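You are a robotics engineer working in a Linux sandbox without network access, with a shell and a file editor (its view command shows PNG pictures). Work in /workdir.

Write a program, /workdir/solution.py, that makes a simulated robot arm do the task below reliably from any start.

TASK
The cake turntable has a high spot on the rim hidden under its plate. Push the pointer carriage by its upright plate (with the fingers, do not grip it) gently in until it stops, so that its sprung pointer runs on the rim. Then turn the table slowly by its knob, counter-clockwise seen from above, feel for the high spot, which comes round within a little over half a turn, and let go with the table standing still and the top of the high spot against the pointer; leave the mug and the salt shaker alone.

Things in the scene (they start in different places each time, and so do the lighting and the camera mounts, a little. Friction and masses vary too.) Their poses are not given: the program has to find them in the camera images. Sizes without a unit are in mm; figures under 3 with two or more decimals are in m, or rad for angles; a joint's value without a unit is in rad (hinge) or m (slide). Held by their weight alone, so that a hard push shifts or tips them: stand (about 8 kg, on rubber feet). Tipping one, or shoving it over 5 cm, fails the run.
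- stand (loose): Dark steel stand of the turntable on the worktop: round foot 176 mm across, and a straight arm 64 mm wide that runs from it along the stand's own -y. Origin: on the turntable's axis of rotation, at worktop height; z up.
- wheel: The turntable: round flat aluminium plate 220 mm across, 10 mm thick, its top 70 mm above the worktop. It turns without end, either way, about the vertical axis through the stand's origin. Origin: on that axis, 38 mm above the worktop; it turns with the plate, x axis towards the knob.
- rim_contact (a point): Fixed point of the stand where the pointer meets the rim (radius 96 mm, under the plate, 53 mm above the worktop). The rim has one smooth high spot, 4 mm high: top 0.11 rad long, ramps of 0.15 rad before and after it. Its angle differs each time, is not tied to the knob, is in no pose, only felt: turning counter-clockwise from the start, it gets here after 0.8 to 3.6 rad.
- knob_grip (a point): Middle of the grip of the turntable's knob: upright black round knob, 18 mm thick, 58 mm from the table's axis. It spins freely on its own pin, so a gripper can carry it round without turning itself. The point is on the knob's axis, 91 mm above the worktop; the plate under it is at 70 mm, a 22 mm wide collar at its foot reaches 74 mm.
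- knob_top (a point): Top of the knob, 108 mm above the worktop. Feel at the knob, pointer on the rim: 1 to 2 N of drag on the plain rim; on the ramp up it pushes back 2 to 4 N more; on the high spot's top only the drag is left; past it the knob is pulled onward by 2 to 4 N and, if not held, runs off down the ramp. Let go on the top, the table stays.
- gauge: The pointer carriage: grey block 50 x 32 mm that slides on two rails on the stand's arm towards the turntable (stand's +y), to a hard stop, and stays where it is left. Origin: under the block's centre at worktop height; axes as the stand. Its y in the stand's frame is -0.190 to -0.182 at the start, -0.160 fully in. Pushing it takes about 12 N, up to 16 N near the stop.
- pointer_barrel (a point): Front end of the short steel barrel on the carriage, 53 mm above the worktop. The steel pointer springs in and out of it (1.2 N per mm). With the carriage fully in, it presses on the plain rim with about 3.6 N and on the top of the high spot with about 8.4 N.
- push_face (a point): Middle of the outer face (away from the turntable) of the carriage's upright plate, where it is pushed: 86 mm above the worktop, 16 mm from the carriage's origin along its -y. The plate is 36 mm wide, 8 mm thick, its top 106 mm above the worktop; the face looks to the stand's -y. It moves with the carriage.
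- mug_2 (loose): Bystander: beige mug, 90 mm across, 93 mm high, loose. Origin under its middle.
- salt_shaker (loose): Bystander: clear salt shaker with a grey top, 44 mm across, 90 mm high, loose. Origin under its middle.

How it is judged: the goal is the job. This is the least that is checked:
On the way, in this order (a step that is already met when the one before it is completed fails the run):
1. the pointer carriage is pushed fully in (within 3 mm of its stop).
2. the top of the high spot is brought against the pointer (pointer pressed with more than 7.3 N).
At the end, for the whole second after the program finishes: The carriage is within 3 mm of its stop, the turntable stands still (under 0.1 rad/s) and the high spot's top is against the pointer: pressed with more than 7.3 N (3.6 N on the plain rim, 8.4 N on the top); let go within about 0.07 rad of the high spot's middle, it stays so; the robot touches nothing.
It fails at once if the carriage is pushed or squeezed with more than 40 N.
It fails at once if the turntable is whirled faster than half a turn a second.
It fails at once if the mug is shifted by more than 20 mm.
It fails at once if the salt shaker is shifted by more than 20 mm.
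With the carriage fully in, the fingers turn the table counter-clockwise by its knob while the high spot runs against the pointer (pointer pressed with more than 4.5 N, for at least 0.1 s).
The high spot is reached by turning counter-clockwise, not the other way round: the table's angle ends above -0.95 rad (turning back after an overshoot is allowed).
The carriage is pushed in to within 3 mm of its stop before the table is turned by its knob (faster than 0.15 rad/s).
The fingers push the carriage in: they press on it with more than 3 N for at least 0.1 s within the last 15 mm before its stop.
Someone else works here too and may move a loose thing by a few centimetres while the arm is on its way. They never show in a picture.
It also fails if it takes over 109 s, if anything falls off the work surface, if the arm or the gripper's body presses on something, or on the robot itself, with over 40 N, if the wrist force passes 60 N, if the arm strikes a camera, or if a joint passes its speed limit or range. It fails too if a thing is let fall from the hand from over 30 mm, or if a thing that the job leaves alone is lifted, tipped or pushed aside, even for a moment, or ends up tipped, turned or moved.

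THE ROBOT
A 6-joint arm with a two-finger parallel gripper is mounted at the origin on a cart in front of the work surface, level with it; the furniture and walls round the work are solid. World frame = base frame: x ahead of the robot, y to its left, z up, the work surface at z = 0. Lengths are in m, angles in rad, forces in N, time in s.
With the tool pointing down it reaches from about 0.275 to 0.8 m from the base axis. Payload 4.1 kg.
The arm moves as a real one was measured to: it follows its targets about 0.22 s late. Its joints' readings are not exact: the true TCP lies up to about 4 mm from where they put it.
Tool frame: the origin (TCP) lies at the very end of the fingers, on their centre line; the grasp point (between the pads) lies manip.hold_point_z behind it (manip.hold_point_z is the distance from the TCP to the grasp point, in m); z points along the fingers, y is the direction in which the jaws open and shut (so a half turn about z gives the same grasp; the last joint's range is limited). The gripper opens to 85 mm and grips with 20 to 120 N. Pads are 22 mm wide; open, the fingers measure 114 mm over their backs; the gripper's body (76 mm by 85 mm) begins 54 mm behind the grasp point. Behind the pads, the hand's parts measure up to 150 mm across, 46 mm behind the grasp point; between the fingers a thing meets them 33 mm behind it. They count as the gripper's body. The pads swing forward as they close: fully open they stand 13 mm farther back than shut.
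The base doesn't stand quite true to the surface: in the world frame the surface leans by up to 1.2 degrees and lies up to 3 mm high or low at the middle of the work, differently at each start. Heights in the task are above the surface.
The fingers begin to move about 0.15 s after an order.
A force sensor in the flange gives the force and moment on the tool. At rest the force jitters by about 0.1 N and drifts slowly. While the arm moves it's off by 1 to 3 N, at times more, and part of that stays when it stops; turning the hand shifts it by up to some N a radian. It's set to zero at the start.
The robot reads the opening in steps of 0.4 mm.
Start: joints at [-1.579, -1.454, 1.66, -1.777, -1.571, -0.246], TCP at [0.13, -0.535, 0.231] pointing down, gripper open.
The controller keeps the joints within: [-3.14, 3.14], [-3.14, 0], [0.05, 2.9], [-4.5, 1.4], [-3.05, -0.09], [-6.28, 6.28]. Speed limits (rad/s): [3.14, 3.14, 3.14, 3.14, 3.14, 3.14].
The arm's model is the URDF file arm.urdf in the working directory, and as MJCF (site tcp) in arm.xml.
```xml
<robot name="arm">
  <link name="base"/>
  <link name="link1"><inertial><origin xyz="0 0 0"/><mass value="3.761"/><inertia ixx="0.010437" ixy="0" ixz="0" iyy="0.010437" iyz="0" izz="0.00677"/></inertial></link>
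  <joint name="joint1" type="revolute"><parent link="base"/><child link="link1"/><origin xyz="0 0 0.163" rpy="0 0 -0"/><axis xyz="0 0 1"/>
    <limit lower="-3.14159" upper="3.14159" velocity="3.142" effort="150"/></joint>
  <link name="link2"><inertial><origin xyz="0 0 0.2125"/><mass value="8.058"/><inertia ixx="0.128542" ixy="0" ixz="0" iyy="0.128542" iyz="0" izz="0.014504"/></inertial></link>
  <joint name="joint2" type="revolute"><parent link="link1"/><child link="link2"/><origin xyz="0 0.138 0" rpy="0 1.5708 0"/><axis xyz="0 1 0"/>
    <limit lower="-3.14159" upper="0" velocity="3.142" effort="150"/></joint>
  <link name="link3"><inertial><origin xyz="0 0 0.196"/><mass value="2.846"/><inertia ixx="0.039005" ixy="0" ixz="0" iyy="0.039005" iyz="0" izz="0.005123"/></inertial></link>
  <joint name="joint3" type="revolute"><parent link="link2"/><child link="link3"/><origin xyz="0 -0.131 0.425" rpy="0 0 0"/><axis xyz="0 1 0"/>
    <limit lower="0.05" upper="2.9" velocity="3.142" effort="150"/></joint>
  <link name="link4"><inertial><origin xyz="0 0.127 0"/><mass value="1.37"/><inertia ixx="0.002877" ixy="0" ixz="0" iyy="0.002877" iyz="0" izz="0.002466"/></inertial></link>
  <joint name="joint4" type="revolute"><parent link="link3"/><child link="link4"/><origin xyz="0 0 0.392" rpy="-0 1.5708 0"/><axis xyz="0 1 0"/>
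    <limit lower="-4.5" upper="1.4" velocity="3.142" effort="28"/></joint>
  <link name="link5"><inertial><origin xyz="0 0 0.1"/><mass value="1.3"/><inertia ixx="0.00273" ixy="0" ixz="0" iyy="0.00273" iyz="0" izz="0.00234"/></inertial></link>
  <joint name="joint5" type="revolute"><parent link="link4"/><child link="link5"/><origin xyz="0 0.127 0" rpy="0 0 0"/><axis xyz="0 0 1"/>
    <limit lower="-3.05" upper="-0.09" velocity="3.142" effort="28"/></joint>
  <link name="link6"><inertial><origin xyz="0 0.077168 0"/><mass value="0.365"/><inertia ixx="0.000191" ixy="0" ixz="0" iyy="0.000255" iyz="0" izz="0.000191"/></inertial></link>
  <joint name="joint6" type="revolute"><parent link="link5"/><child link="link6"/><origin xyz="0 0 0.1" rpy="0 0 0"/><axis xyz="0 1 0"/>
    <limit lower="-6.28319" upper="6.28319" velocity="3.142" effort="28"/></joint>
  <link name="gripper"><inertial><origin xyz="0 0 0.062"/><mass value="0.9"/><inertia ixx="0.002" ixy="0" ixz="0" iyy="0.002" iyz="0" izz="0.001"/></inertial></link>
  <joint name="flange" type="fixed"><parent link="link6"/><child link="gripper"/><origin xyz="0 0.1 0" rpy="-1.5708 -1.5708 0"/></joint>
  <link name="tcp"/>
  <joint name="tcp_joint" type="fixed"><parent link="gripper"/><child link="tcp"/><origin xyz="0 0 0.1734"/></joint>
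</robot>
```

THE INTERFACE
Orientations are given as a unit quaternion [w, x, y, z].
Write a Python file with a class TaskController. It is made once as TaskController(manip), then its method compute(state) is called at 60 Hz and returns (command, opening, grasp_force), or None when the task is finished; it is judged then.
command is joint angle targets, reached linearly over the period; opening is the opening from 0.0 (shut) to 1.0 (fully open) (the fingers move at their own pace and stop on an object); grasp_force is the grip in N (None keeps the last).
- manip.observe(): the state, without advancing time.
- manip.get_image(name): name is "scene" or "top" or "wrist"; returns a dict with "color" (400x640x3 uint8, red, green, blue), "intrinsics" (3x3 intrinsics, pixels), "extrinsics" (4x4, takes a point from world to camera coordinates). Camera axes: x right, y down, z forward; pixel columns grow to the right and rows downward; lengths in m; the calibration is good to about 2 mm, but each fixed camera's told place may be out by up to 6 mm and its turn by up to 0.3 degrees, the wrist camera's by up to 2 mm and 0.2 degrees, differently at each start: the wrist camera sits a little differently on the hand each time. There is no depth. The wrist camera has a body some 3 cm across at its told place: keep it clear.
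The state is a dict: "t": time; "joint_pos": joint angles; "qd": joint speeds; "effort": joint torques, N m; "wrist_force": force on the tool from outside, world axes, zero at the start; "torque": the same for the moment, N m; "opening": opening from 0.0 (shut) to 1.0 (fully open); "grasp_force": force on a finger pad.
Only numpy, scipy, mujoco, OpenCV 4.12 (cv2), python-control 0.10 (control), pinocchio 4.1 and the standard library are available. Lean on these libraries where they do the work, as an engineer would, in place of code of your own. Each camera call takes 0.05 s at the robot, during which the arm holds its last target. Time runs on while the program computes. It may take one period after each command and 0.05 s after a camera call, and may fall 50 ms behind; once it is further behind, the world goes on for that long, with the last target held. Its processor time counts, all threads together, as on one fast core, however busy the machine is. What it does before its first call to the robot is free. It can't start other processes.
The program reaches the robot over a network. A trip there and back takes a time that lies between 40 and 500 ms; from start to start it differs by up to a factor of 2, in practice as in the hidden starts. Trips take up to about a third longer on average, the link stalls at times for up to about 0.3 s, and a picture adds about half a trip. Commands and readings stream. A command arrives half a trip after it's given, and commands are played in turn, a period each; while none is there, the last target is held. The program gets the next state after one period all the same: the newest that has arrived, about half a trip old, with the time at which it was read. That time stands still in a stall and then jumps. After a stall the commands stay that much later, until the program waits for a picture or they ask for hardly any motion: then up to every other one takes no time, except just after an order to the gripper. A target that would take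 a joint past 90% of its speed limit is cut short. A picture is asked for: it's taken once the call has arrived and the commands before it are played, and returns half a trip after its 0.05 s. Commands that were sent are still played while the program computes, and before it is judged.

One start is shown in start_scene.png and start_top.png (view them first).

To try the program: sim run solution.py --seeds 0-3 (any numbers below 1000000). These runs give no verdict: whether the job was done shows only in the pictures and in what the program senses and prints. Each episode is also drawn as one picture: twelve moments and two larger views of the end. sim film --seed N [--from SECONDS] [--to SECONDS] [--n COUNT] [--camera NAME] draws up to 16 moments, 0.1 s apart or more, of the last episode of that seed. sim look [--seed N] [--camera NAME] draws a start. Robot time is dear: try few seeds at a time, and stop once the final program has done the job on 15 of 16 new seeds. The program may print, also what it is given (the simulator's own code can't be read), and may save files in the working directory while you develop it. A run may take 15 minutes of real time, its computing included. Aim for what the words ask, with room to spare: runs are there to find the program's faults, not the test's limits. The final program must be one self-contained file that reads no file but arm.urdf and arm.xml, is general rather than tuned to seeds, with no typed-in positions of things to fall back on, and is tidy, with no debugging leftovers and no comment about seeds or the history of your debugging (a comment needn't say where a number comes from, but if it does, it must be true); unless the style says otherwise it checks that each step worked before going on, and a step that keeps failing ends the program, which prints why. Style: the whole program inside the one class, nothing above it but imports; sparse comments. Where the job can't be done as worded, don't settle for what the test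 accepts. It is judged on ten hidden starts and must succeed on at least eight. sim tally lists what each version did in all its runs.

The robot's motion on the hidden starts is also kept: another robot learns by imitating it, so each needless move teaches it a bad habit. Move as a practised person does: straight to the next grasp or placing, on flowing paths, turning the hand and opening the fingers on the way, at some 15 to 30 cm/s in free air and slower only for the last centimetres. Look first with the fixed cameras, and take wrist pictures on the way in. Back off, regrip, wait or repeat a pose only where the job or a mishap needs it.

View /workdir/start_scene.png

View /workdir/start_top.png

```bash
cd /workdir; ls -la; cat arm.xml; sim --help; nproc; python -V
```

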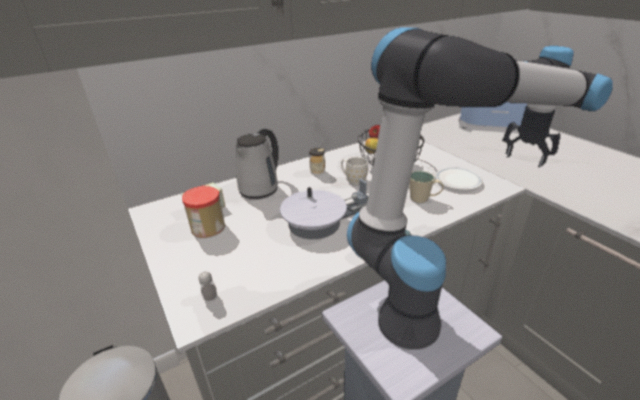

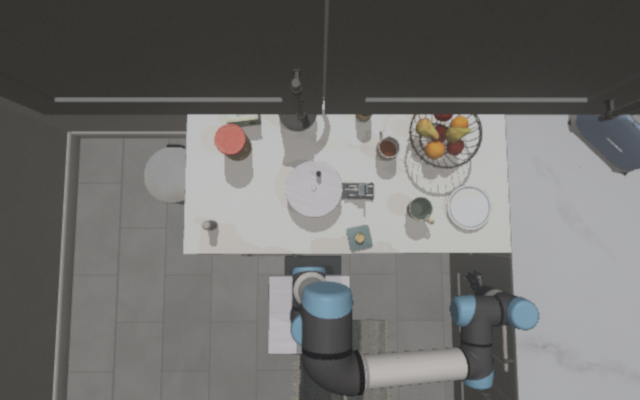

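```text
total 672
drwxr-xr-x  3 agent agent   4096 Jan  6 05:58 .
drwxr-xr-x 23 root  root    4096 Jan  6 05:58 ..
-rw-r--r--  1 agent agent   2853 Jan  1  1970 arm.urdf
-rw-r--r--  1 agent agent   1908 Jan  1  1970 arm.xml
drwxr-xr-x  2 agent agent   4096 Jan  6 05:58 pics
-rw-r--r--  1 agent agent 388873 Jan  1  1970 start_scene.png
-rw-r--r--  1 agent agent 277901 Jan  1  1970 start_top.png
<mujoco model="arm">
  <compiler angle="radian" eulerseq="XYZ"/>
  <worldbody>
    <body name="link1" pos="0 0 0.163" euler="0 0 -0">
      <joint name="joint1" axis="0 0 1" range="-3.14159 3.14159" armature="2.92"/>
      <inertial pos="0 0 0" mass="3.761" fullinertia="0.010437 0.010437 0.00677 0 0 0"/>
      <body name="link2" pos="0 0.138 0" euler="0 1.5708 0">
        <joint name="joint2" axis="0 1 0" range="-3.14159 0" armature="2.92"/>
        <inertial pos="0 0 0.2125" mass="8.058" fullinertia="0.128542 0.128542 0.014504 0 0 0"/>
        <body name="link3" pos="0 -0.131 0.425" euler="0 0 0">
          <joint name="joint3" axis="0 1 0" range="0.05 2.9" armature="2.59"/>
          <inertial pos="0 0 0.196" mass="2.846" fullinertia="0.039005 0.039005 0.005123 0 0 0"/>
          <body name="link4" pos="0 0 0.392" euler="-0 1.5708 0">
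            <joint name="joint4" axis="0 1 0" range="-4.5 1.4" armature="0.302"/>
            <inertial pos="0 0.127 0" mass="1.37" fullinertia="0.002877 0.002877 0.002466 0 0 0"/>
            <body name="link5" pos="0 0.127 0" euler="0 0 0">
              <joint name="joint5" axis="0 0 1" range="-3.05 -0.09" armature="0.297"/>
              <inertial pos="0 0 0.1" mass="1.3" fullinertia="0.00273 0.00273 0.00234 0 0 0"/>
              <body name="link6" pos="0 0 0.1" euler="0 0 0">
                <joint name="joint6" axis="0 1 0" range="-6.28319 6.28319" armature="0.292"/>
                <inertial pos="0 0.077168 0" mass="0.365" fullinertia="0.000191 0.000255 0.000191 0 0 0"/>
                <body name="gripper" pos="0 0.1 0" euler="-1.5708 -1.5708 0">
                  <inertial pos="0 0 0.062" mass="0.9" diaginertia="0.002 0.002 0.001"/>
                  <site name="tcp" pos="0 0 0.1734"/>
                </body>
              </body>
            </body>
          </body>
        </body>
      </body>
    </body>
  </worldbody>
</mujoco>usage: sim [-h] {run,look,film,tally} ...

positional arguments:
  {run,look,film,tally}

options:
  -h, --help            show this help message and exit
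4
Python 3.13.15
```

```bash
cd /workdir; for c in run look film tally; do sim $c --help; done; ls pics; sim look --seed 1 --camera top; sim look --seed 1 --camera wrist
```

```text
usage: sim run [-h] [--seeds SEEDS] [--film] program

positional arguments:
  program

options:
  -h, --help     show this help message and exit
  --seeds SEEDS
  --film
usage: sim look [-h] [--seed SEED] [--camera CAMERA]

options:
  -h, --help       show this help message and exit
  --seed SEED
  --camera CAMERA
usage: sim film [-h] [--seed SEED] [--from START] [--to STOP] [--n N]
                [--camera CAMERA]

options:
  -h, --help       show this help message and exit
  --seed SEED
  --from START
  --to STOP
  --n N
  --camera CAMERA
usage: sim tally [-h] [program]

positional arguments:
  program

options:
  -h, --help  show this help message and exit
picture: /workdir/pics/look_1.png
picture: /workdir/pics/look_2.png
```

```bash
cd /workdir; for s in 2 3 4 5 6 7 8 9; do sim look --seed $s --camera top; done; sim look --seed 2; python -c "
import cv2,glob
for f in sorted(glob.glob('pics/*')): print(f,cv2.imread(f).shape)"
```

View /workdir/pics/look_1.png

View /workdir/pics/look_2.png

```text
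picture: /workdir/pics/look_3.png
picture: /workdir/pics/look_4.png
picture: /workdir/pics/look_5.png
picture: /workdir/pics/look_6.png
picture: /workdir/pics/look_7.png
picture: /workdir/pics/look_8.png
picture: /workdir/pics/look_9.png
picture: /workdir/pics/look_10.png
picture: /workdir/pics/look_11.png
pics/look_1.png (400, 640, 3)
pics/look_10.png (400, 640, 3)
pics/look_11.png (400, 640, 3)
pics/look_2.png (400, 640, 3)
pics/look_3.png (400, 640, 3)
pics/look_4.png (400, 640, 3)
pics/look_5.png (400, 640, 3)
pics/look_6.png (400, 640, 3)
pics/look_7.png (400, 640, 3)
pics/look_8.png (400, 640, 3)
pics/look_9.png (400, 640, 3)
```

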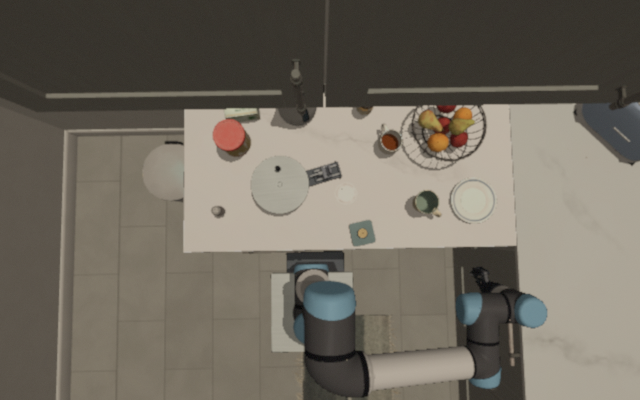

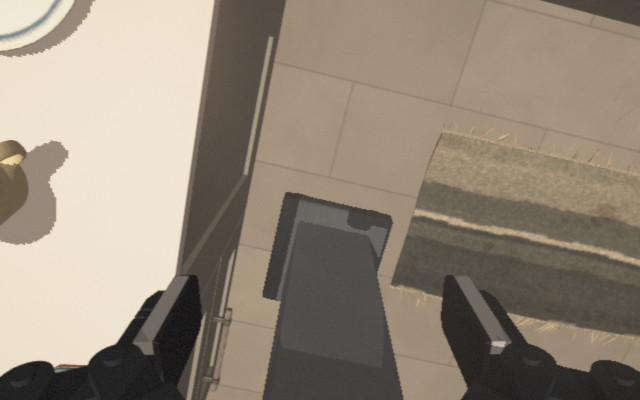

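```bash
cd /workdir; python -c "
import cv2,numpy as np
ims=[cv2.resize(cv2.imread(f'pics/look_{i}.png')[85:265,175:525],None,fx=2,fy=2,interpolation=cv2.INTER_CUBIC) for i in range(3,11)]
cv2.imwrite('m.png',np.vstack([np.hstack(ims[i:i+2]) for i in range(0,8,2)]))"
cat > probe.py <<'E'
import numpy as np, pickle, os, time
class TaskController:
    def __init__(s,m):
        s.m=m
        print([a for a in dir(m) if not a.startswith('_')], m.hold_point_z)
        st=m.observe(); print(st)
        d={n:m.get_image(n) for n in ('top','scene','wrist')}
        d['st']=st
        for n in ('top','scene','wrist'): print(n,d[n]['intrinsics'],d[n]['extrinsics'],np.linalg.inv(d[n]['extrinsics'])[:3,3], d[n].keys())
        print(m.observe()['t'])
        os.makedirs('data',exist_ok=True)
        pickle.dump(d,open('data/start_%d.pkl'%(time.time_ns()),'wb'))
    def compute(s,st): return None
E
sim run probe.py --seeds 0-0
```

View /workdir/m.png

```text
seed 0: ran (2.45 s)
  peaks (forces smoothed over 0.04 s; joint_speed as a share of its limit): {'wrist_N': 0.02, 'joint_speed': 0.0}
  printed:
    ['PlanningError', 'get_image', 'hold_point_z', 'observe'] 0.0187
    {'t': 0.0, 'joint_pos': array([-1.579128, -1.453512,  1.660056, -1.777296, -1.5708  , -0.246168]), 'qd': array([ 0.00212304, -0.00094471, -0.00364076, -0.0017942 , -0.0031752 ,
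           -0.00035819]), 'effort': array([-1.27620634e-01, -2.76147060e+01, -2.27124286e+01, -2.56537967e+00,
           -5.90641487e-04,  1.34958889e-02]), 'wrist_force': array([0., 0., 0.]), 'torque': array([-8.23757847e-05, -1.15905361e-03,  7.01123581e-04]), 'grasp_force': 0.0, 'opening': 0.9990632318501171}
    top [[354.6514653    0.         322.95942514]
     [  0.         354.6514653  200.07241881]
     [  0.           0.           1.        ]] [[ 0.00266913 -0.99995262 -0.00936126 -0.02631849]
     [-0.99589901 -0.00181151 -0.0904537   0.46076106]
     [ 0.09043245  0.0095643  -0.99585666  1.36713395]
     [ 0.          0.          0.          1.        ]] [ 0.33530846 -0.03855826  1.40290062] dict_keys(['color', 'intrinsics', 'extrinsics'])
    scene [[383.05833316   0.         326.30033994]
     [  0.         383.05833316 207.12986375]
     [  0.           0.           1.        ]] [[-0.55683342 -0.82996978 -0.03296504  0.18881194]
     [-0.44420767  0.33108815 -0.83250236  0.28004845]
     [ 0.70186614 -0.44892181 -0.55303989  0.93124127]
     [ 0.          0.          0.          1.        ]] [-0.42407025  0.482042    0.75437876] dict_keys(['color', 'intrinsics', 'extrinsics'])
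    wrist [[423.23182099   0.         318.94875859]
     [  0.         423.23182099 189.43030952]
     [  0.           0.           1.        ]] [[-9.71846976e-01 -2.35612821e-01  2.32449995e-04  1.30518694e-03]
     [-2.22917570e-01  9.19800656e-01  3.22915640e-01  4.79167657e-01]
     [-7.62968726e-02  3.13772771e-01 -9.46427723e-01  5.58272211e-01]
     [ 0.00000000e+00  0.00000000e+00  0.00000000e+00  1.00000000e+00]] [ 0.15067776 -0.61560182  0.37363326] dict_keys(['color', 'intrinsics', 'extrinsics'])
    1.0083
1 run
```

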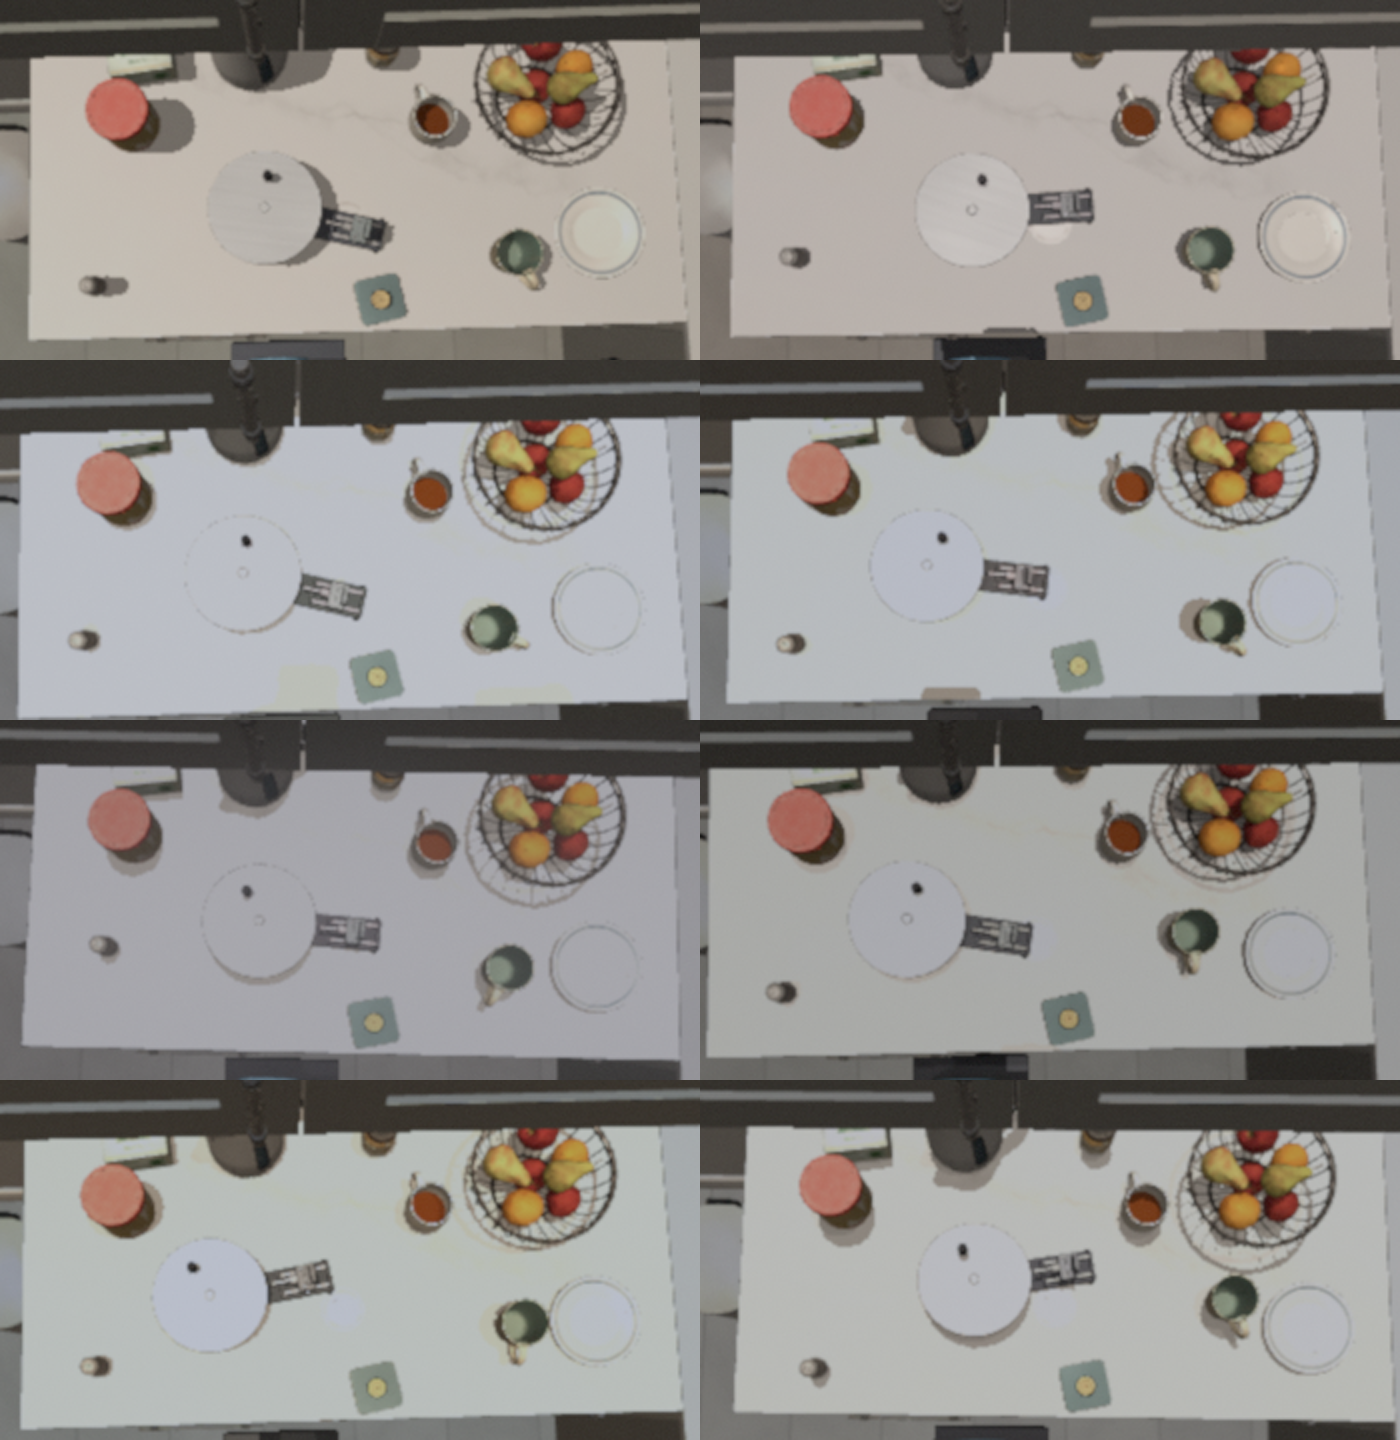

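```bash
cd /workdir; cat > t1.py <<'E'
import pickle,glob,cv2,numpy as np
d=pickle.load(open(sorted(glob.glob('data/start*'))[0],'rb'))
def rect(im,z,x0,y0,res,n,m):
    P=im['intrinsics']@im['extrinsics'][:3]
    A=np.array([[0,-res,x0],[-res,0,y0],[0,0,z],[0,0,1]])
    return cv2.warpPerspective(im['color'],P@A,(m,n),flags=cv2.WARP_INVERSE_MAP|cv2.INTER_CUBIC)
a=rect(d['top'],0.03,0.65,0.2,0.0005,800,1000)
b=cv2.resize(d['scene']['color'][150:270,250:400],(1000,800),interpolation=cv2.INTER_CUBIC)
cv2.imwrite('m.png',np.hstack([a,b])[...,::-1])
import mujoco
m=mujoco.MjModel.from_xml_path('arm.xml');D=mujoco.MjData(m);D.qpos[:]=d['st']['joint_pos'];mujoco.mj_kinematics(m,D)
T=np.eye(4);T[:3,:3]=D.site_xmat[0].reshape(3,3);T[:3,3]=D.site_xpos[0]
print(T.round(3));print((np.linalg.inv(T)@np.linalg.inv(d['wrist']['extrinsics'])).round(4))
E
python t1.py
```

View /workdir/m.png

```text
[[ 0.236 -0.972 -0.     0.13 ]
 [-0.972 -0.236  0.    -0.534]
 [-0.    -0.    -1.     0.231]
 [ 0.     0.     0.     1.   ]]
[[ 0.000e+00 -9.464e-01 -3.229e-01  8.380e-02]
 [ 1.000e+00 -1.000e-04  2.000e-04 -1.400e-03]
 [-2.000e-04 -3.229e-01  9.464e-01 -1.424e-01]
 [ 0.000e+00  0.000e+00  0.000e+00  1.000e+00]]
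```

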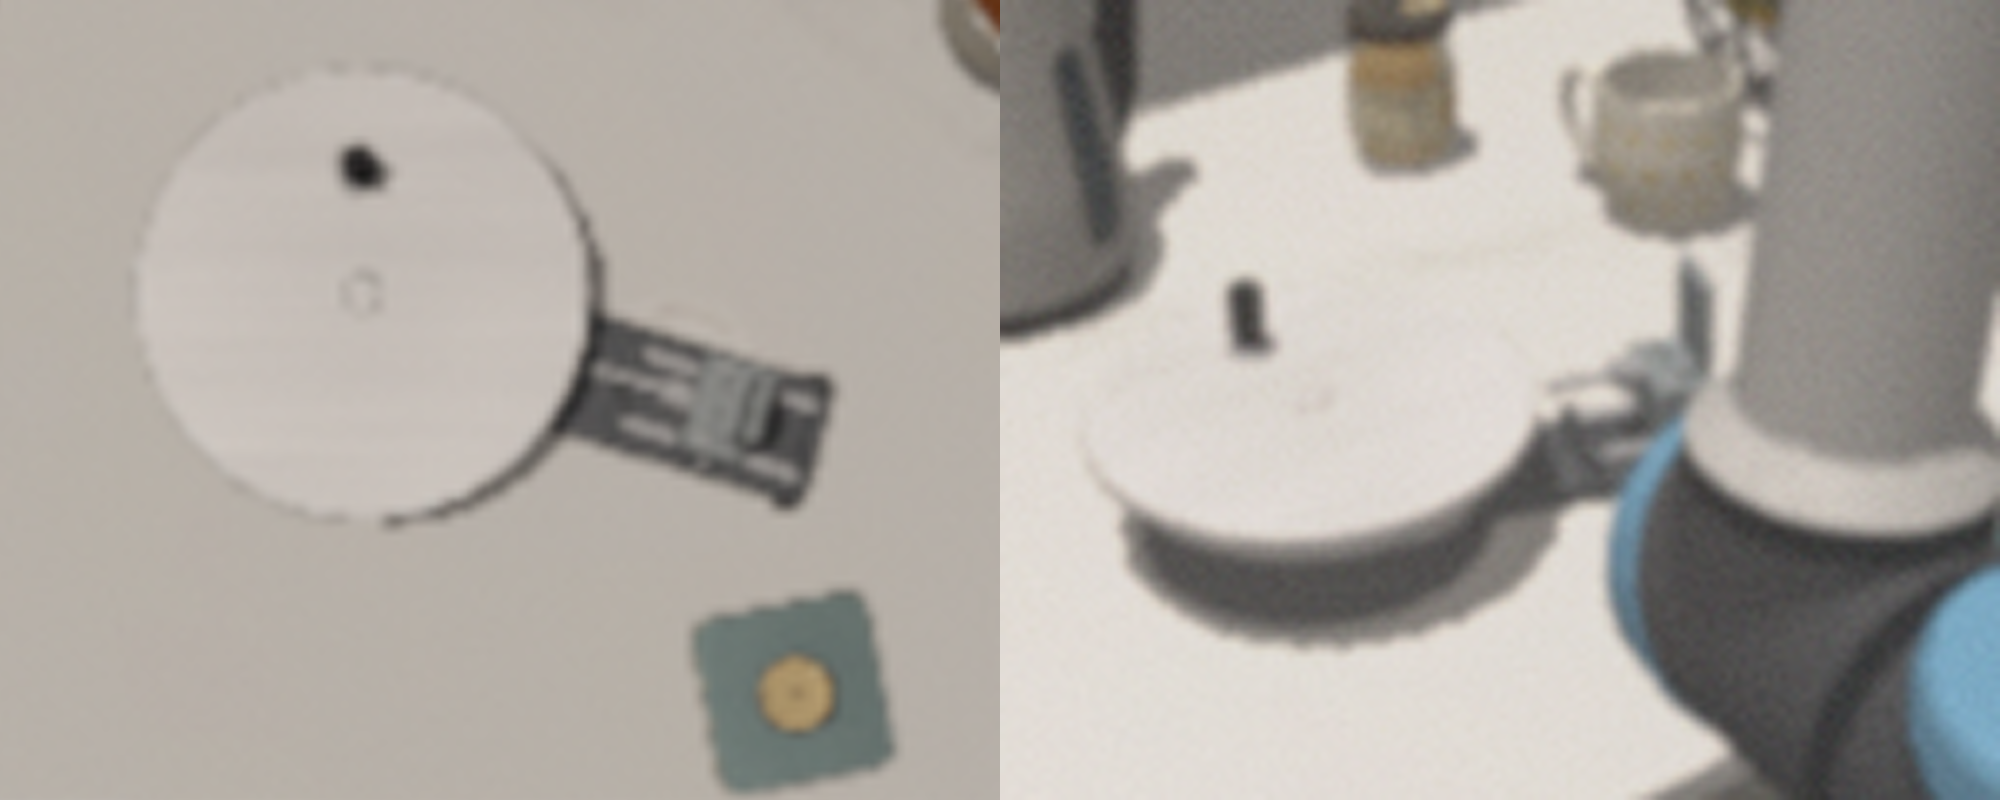

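```bash
cd /workdir; cat > base.txt <<'E'
import cv2
import mujoco
import numpy as np
import pickle, time

class TaskController:
    DT = 1 / 60
    def __init__(self, manip):
        self.manip = manip
        self.model = mujoco.MjModel.from_xml_path("arm.xml")
        self.data = mujoco.MjData(self.model)
        self.opening, self.grip = 1.0, 20.0
        self.job = self.run()
        self.q = None
    def compute(self, state):
        self.state = state
        if self.q is None:
            self.q = np.array(state["joint_pos"], float)
            self.pos, R = self.fk(self.q)
            self.yaw = np.arctan2(R[0, 0], -R[1, 0])
        try:
            next(self.job)
        except StopIteration:
            return None
        return self.q.copy(), self.opening, self.grip
    def fk(self, q):
        self.data.qpos[:] = q
        mujoco.mj_kinematics(self.model, self.data)
        return self.data.site_xpos[0].copy(), self.data.site_xmat[0].reshape(3, 3).copy()
    def aim(self, pos, yaw):
        c, s = np.cos(yaw), np.sin(yaw)
        goal = np.array([[s, -c, 0], [-c, -s, 0], [0, 0, -1]])
        jac = np.zeros((6, 6))
        for _ in range(3):
            p, R = self.fk(self.q)
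            mujoco.mj_comPos(self.model, self.data)
            mujoco.mj_jacSite(self.model, self.data, jac[:3], jac[3:], 0)
            self.q = self.q + np.linalg.solve(jac, np.r_[pos - p, cv2.Rodrigues(goal @ R.T)[0].ravel()])
        self.pos, self.yaw = np.array(pos, float), yaw
    def move(self, p, yaw, T):
        p0,y0=self.pos,self.yaw
        for u in np.linspace(0,1,int(T*60))[1:]:
            s=u**3*(10-15*u+6*u*u)
            self.aim(p0+(np.array(p)-p0)*s,y0+(yaw-y0)*s); yield
    @staticmethod
    def place(pose, pts):
        pose, pts = np.asarray(pose, float), np.asarray(pts, float)
        x, y, yaw = (pose[..., i, None] for i in range(3))
        c, s = np.cos(yaw), np.sin(yaw)
        return np.stack(np.broadcast_arrays(x + c * pts[:, 0] - s * pts[:, 1], y + s * pts[:, 0] + c * pts[:, 1], pts[:, 2]), -1)
    @staticmethod
    def sample(img, P, pts):
        h = pts.reshape(-1, pts.shape[-2], 3) @ P[:, :3].T + P[:, 3]
        uv = (h[..., :2] / h[..., 2:]).astype(np.float32)
        return cv2.remap(img, uv, None, cv2.INTER_LINEAR, borderMode=cv2.BORDER_REPLICATE).reshape(pts.shape[:-1])
    @staticmethod
    def ring(r, z, n):
        a = np.arange(n) * 2 * np.pi / n
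        return np.c_[r * np.cos(a), r * np.sin(a), np.full(n, z)]
    def survey(self, shot):
        P = shot["intrinsics"] @ shot["extrinsics"][:3]
        g = cv2.cvtColor(shot["color"], cv2.COLOR_RGB2GRAY).astype(np.float32)
        g = np.log(cv2.GaussianBlur(g, (0, 0), 0.7) + 10)
        grid = np.stack(np.meshgrid(np.arange(0.2, 0.8, 0.003), np.arange(-0.6, 0.6, 0.003), [0.09], indexing="ij"), -1)[:, :, 0]
        flat = self.sample(g, P, grid)
        halo = cv2.circle(np.zeros((19, 19), np.uint8), (9, 9), 8, 1)
        spot = cv2.erode(flat, halo) - flat
        peaks = np.argwhere((spot == cv2.dilate(spot, np.ones((9, 9)))) & (spot > 0.1))
        peaks = sorted(peaks, key=lambda p: -spot[tuple(p)])[:5]
        ys = np.linspace(-0.135, -0.225, 5)
        arm = np.array([[x, y, 0.015] for x in (-0.027, 0.027) for y in ys])
        beside = np.array([[x, y, 0.015] for x in (-0.045, 0.045) for y in ys] + [[x, -0.258, 0.015] for x in (-0.02, 0, 0.02)])
        end = np.array([[x, -0.232, 0.015] for x in (-0.02, 0, 0.02)])
        plate = self.ring(0.098, 0.07, 16)
        best = (0, None, None)
        for peak in peaks:
            knob = grid[tuple(peak)]
            hubs = knob + self.ring(0.058, 0, 60)
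            poses = np.array([[h[0], h[1], a] for h in hubs for a in np.arange(-np.pi, np.pi, 0.06)])
            dark = self.sample(g, P, self.place(poses, np.r_[arm, end])).mean(1)
            light = self.sample(g, P, self.place(poses, beside)).mean(1)
            top = self.sample(g, P, self.place(poses, plate))
            score = np.minimum(light, top.mean(1)) - dark - 2 * top.std(1)
            i = score.argmax()
            if score[i] > best[0]:
                best = (score[i], poses[i], knob)
        return best
E
cat > t2.py <<'E'
import pickle,glob,cv2,numpy as np,time
exec(open('base.txt').read())
d=pickle.load(open(sorted(glob.glob('data/start*'))[0],'rb'))
T=TaskController.__new__(TaskController)
for f in ['start_top.png','pics/look_1.png']+[f'pics/look_{i}.png' for i in range(3,11)]:
    s=dict(d['top']); s['color']=cv2.imread(f)[...,::-1].copy()
    t=time.process_time(); r=T.survey(s); print(f,r,time.process_time()-t)
E
python t2.py
```

```text
start_top.png (np.float32(0.42751676), array([ 0.50101436,  0.01459073, -0.02159265]), array([ 0.554, -0.009,  0.09 ])) 0.3869913680000001
pics/look_1.png (np.float32(0.4300157), array([0.51431773, 0.13793735, 0.33840735]), array([0.572, 0.144, 0.09 ])) 0.37194477599999987
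pics/look_3.png (np.float32(0.6259642), array([ 0.50026744,  0.03905888, -0.20159265]), array([0.557, 0.027, 0.09 ])) 0.34229596100000004
pics/look_4.png (np.float32(0.4914935), array([0.49283872, 0.01792299, 0.09840735]), array([5.48000000e-01, 5.55111512e-16, 9.00000000e-02])) 0.3493374330000001
pics/look_5.png (np.float32(0.4020316), array([ 0.49126744,  0.08105888, -0.20159265]), array([0.548, 0.069, 0.09 ])) 0.35502430799999996
pics/look_6.png (np.float32(0.4740327), array([ 0.5108976 ,  0.11380958, -0.14159265]), array([0.554, 0.075, 0.09 ])) 0.3523713319999997
pics/look_7.png (np.float32(0.4022086), array([ 0.51083872,  0.04807701, -0.08159265]), array([0.566, 0.066, 0.09 ])) 0.3633032919999999
pics/look_8.png (np.float32(0.56261647), array([ 0.51683872,  0.14092299, -0.14159265]), array([0.572, 0.123, 0.09 ])) 0.3938348829999998
pics/look_9.png (np.float32(0.4859906), array([0.48277053, 0.139     , 0.21840735]), array([0.533, 0.168, 0.09 ])) 0.36910750699999983
pics/look_10.png (np.float32(0.48841733), array([0.51301436, 0.01540927, 0.15840735]), array([0.566, 0.039, 0.09 ])) 0.34447713200000063
```

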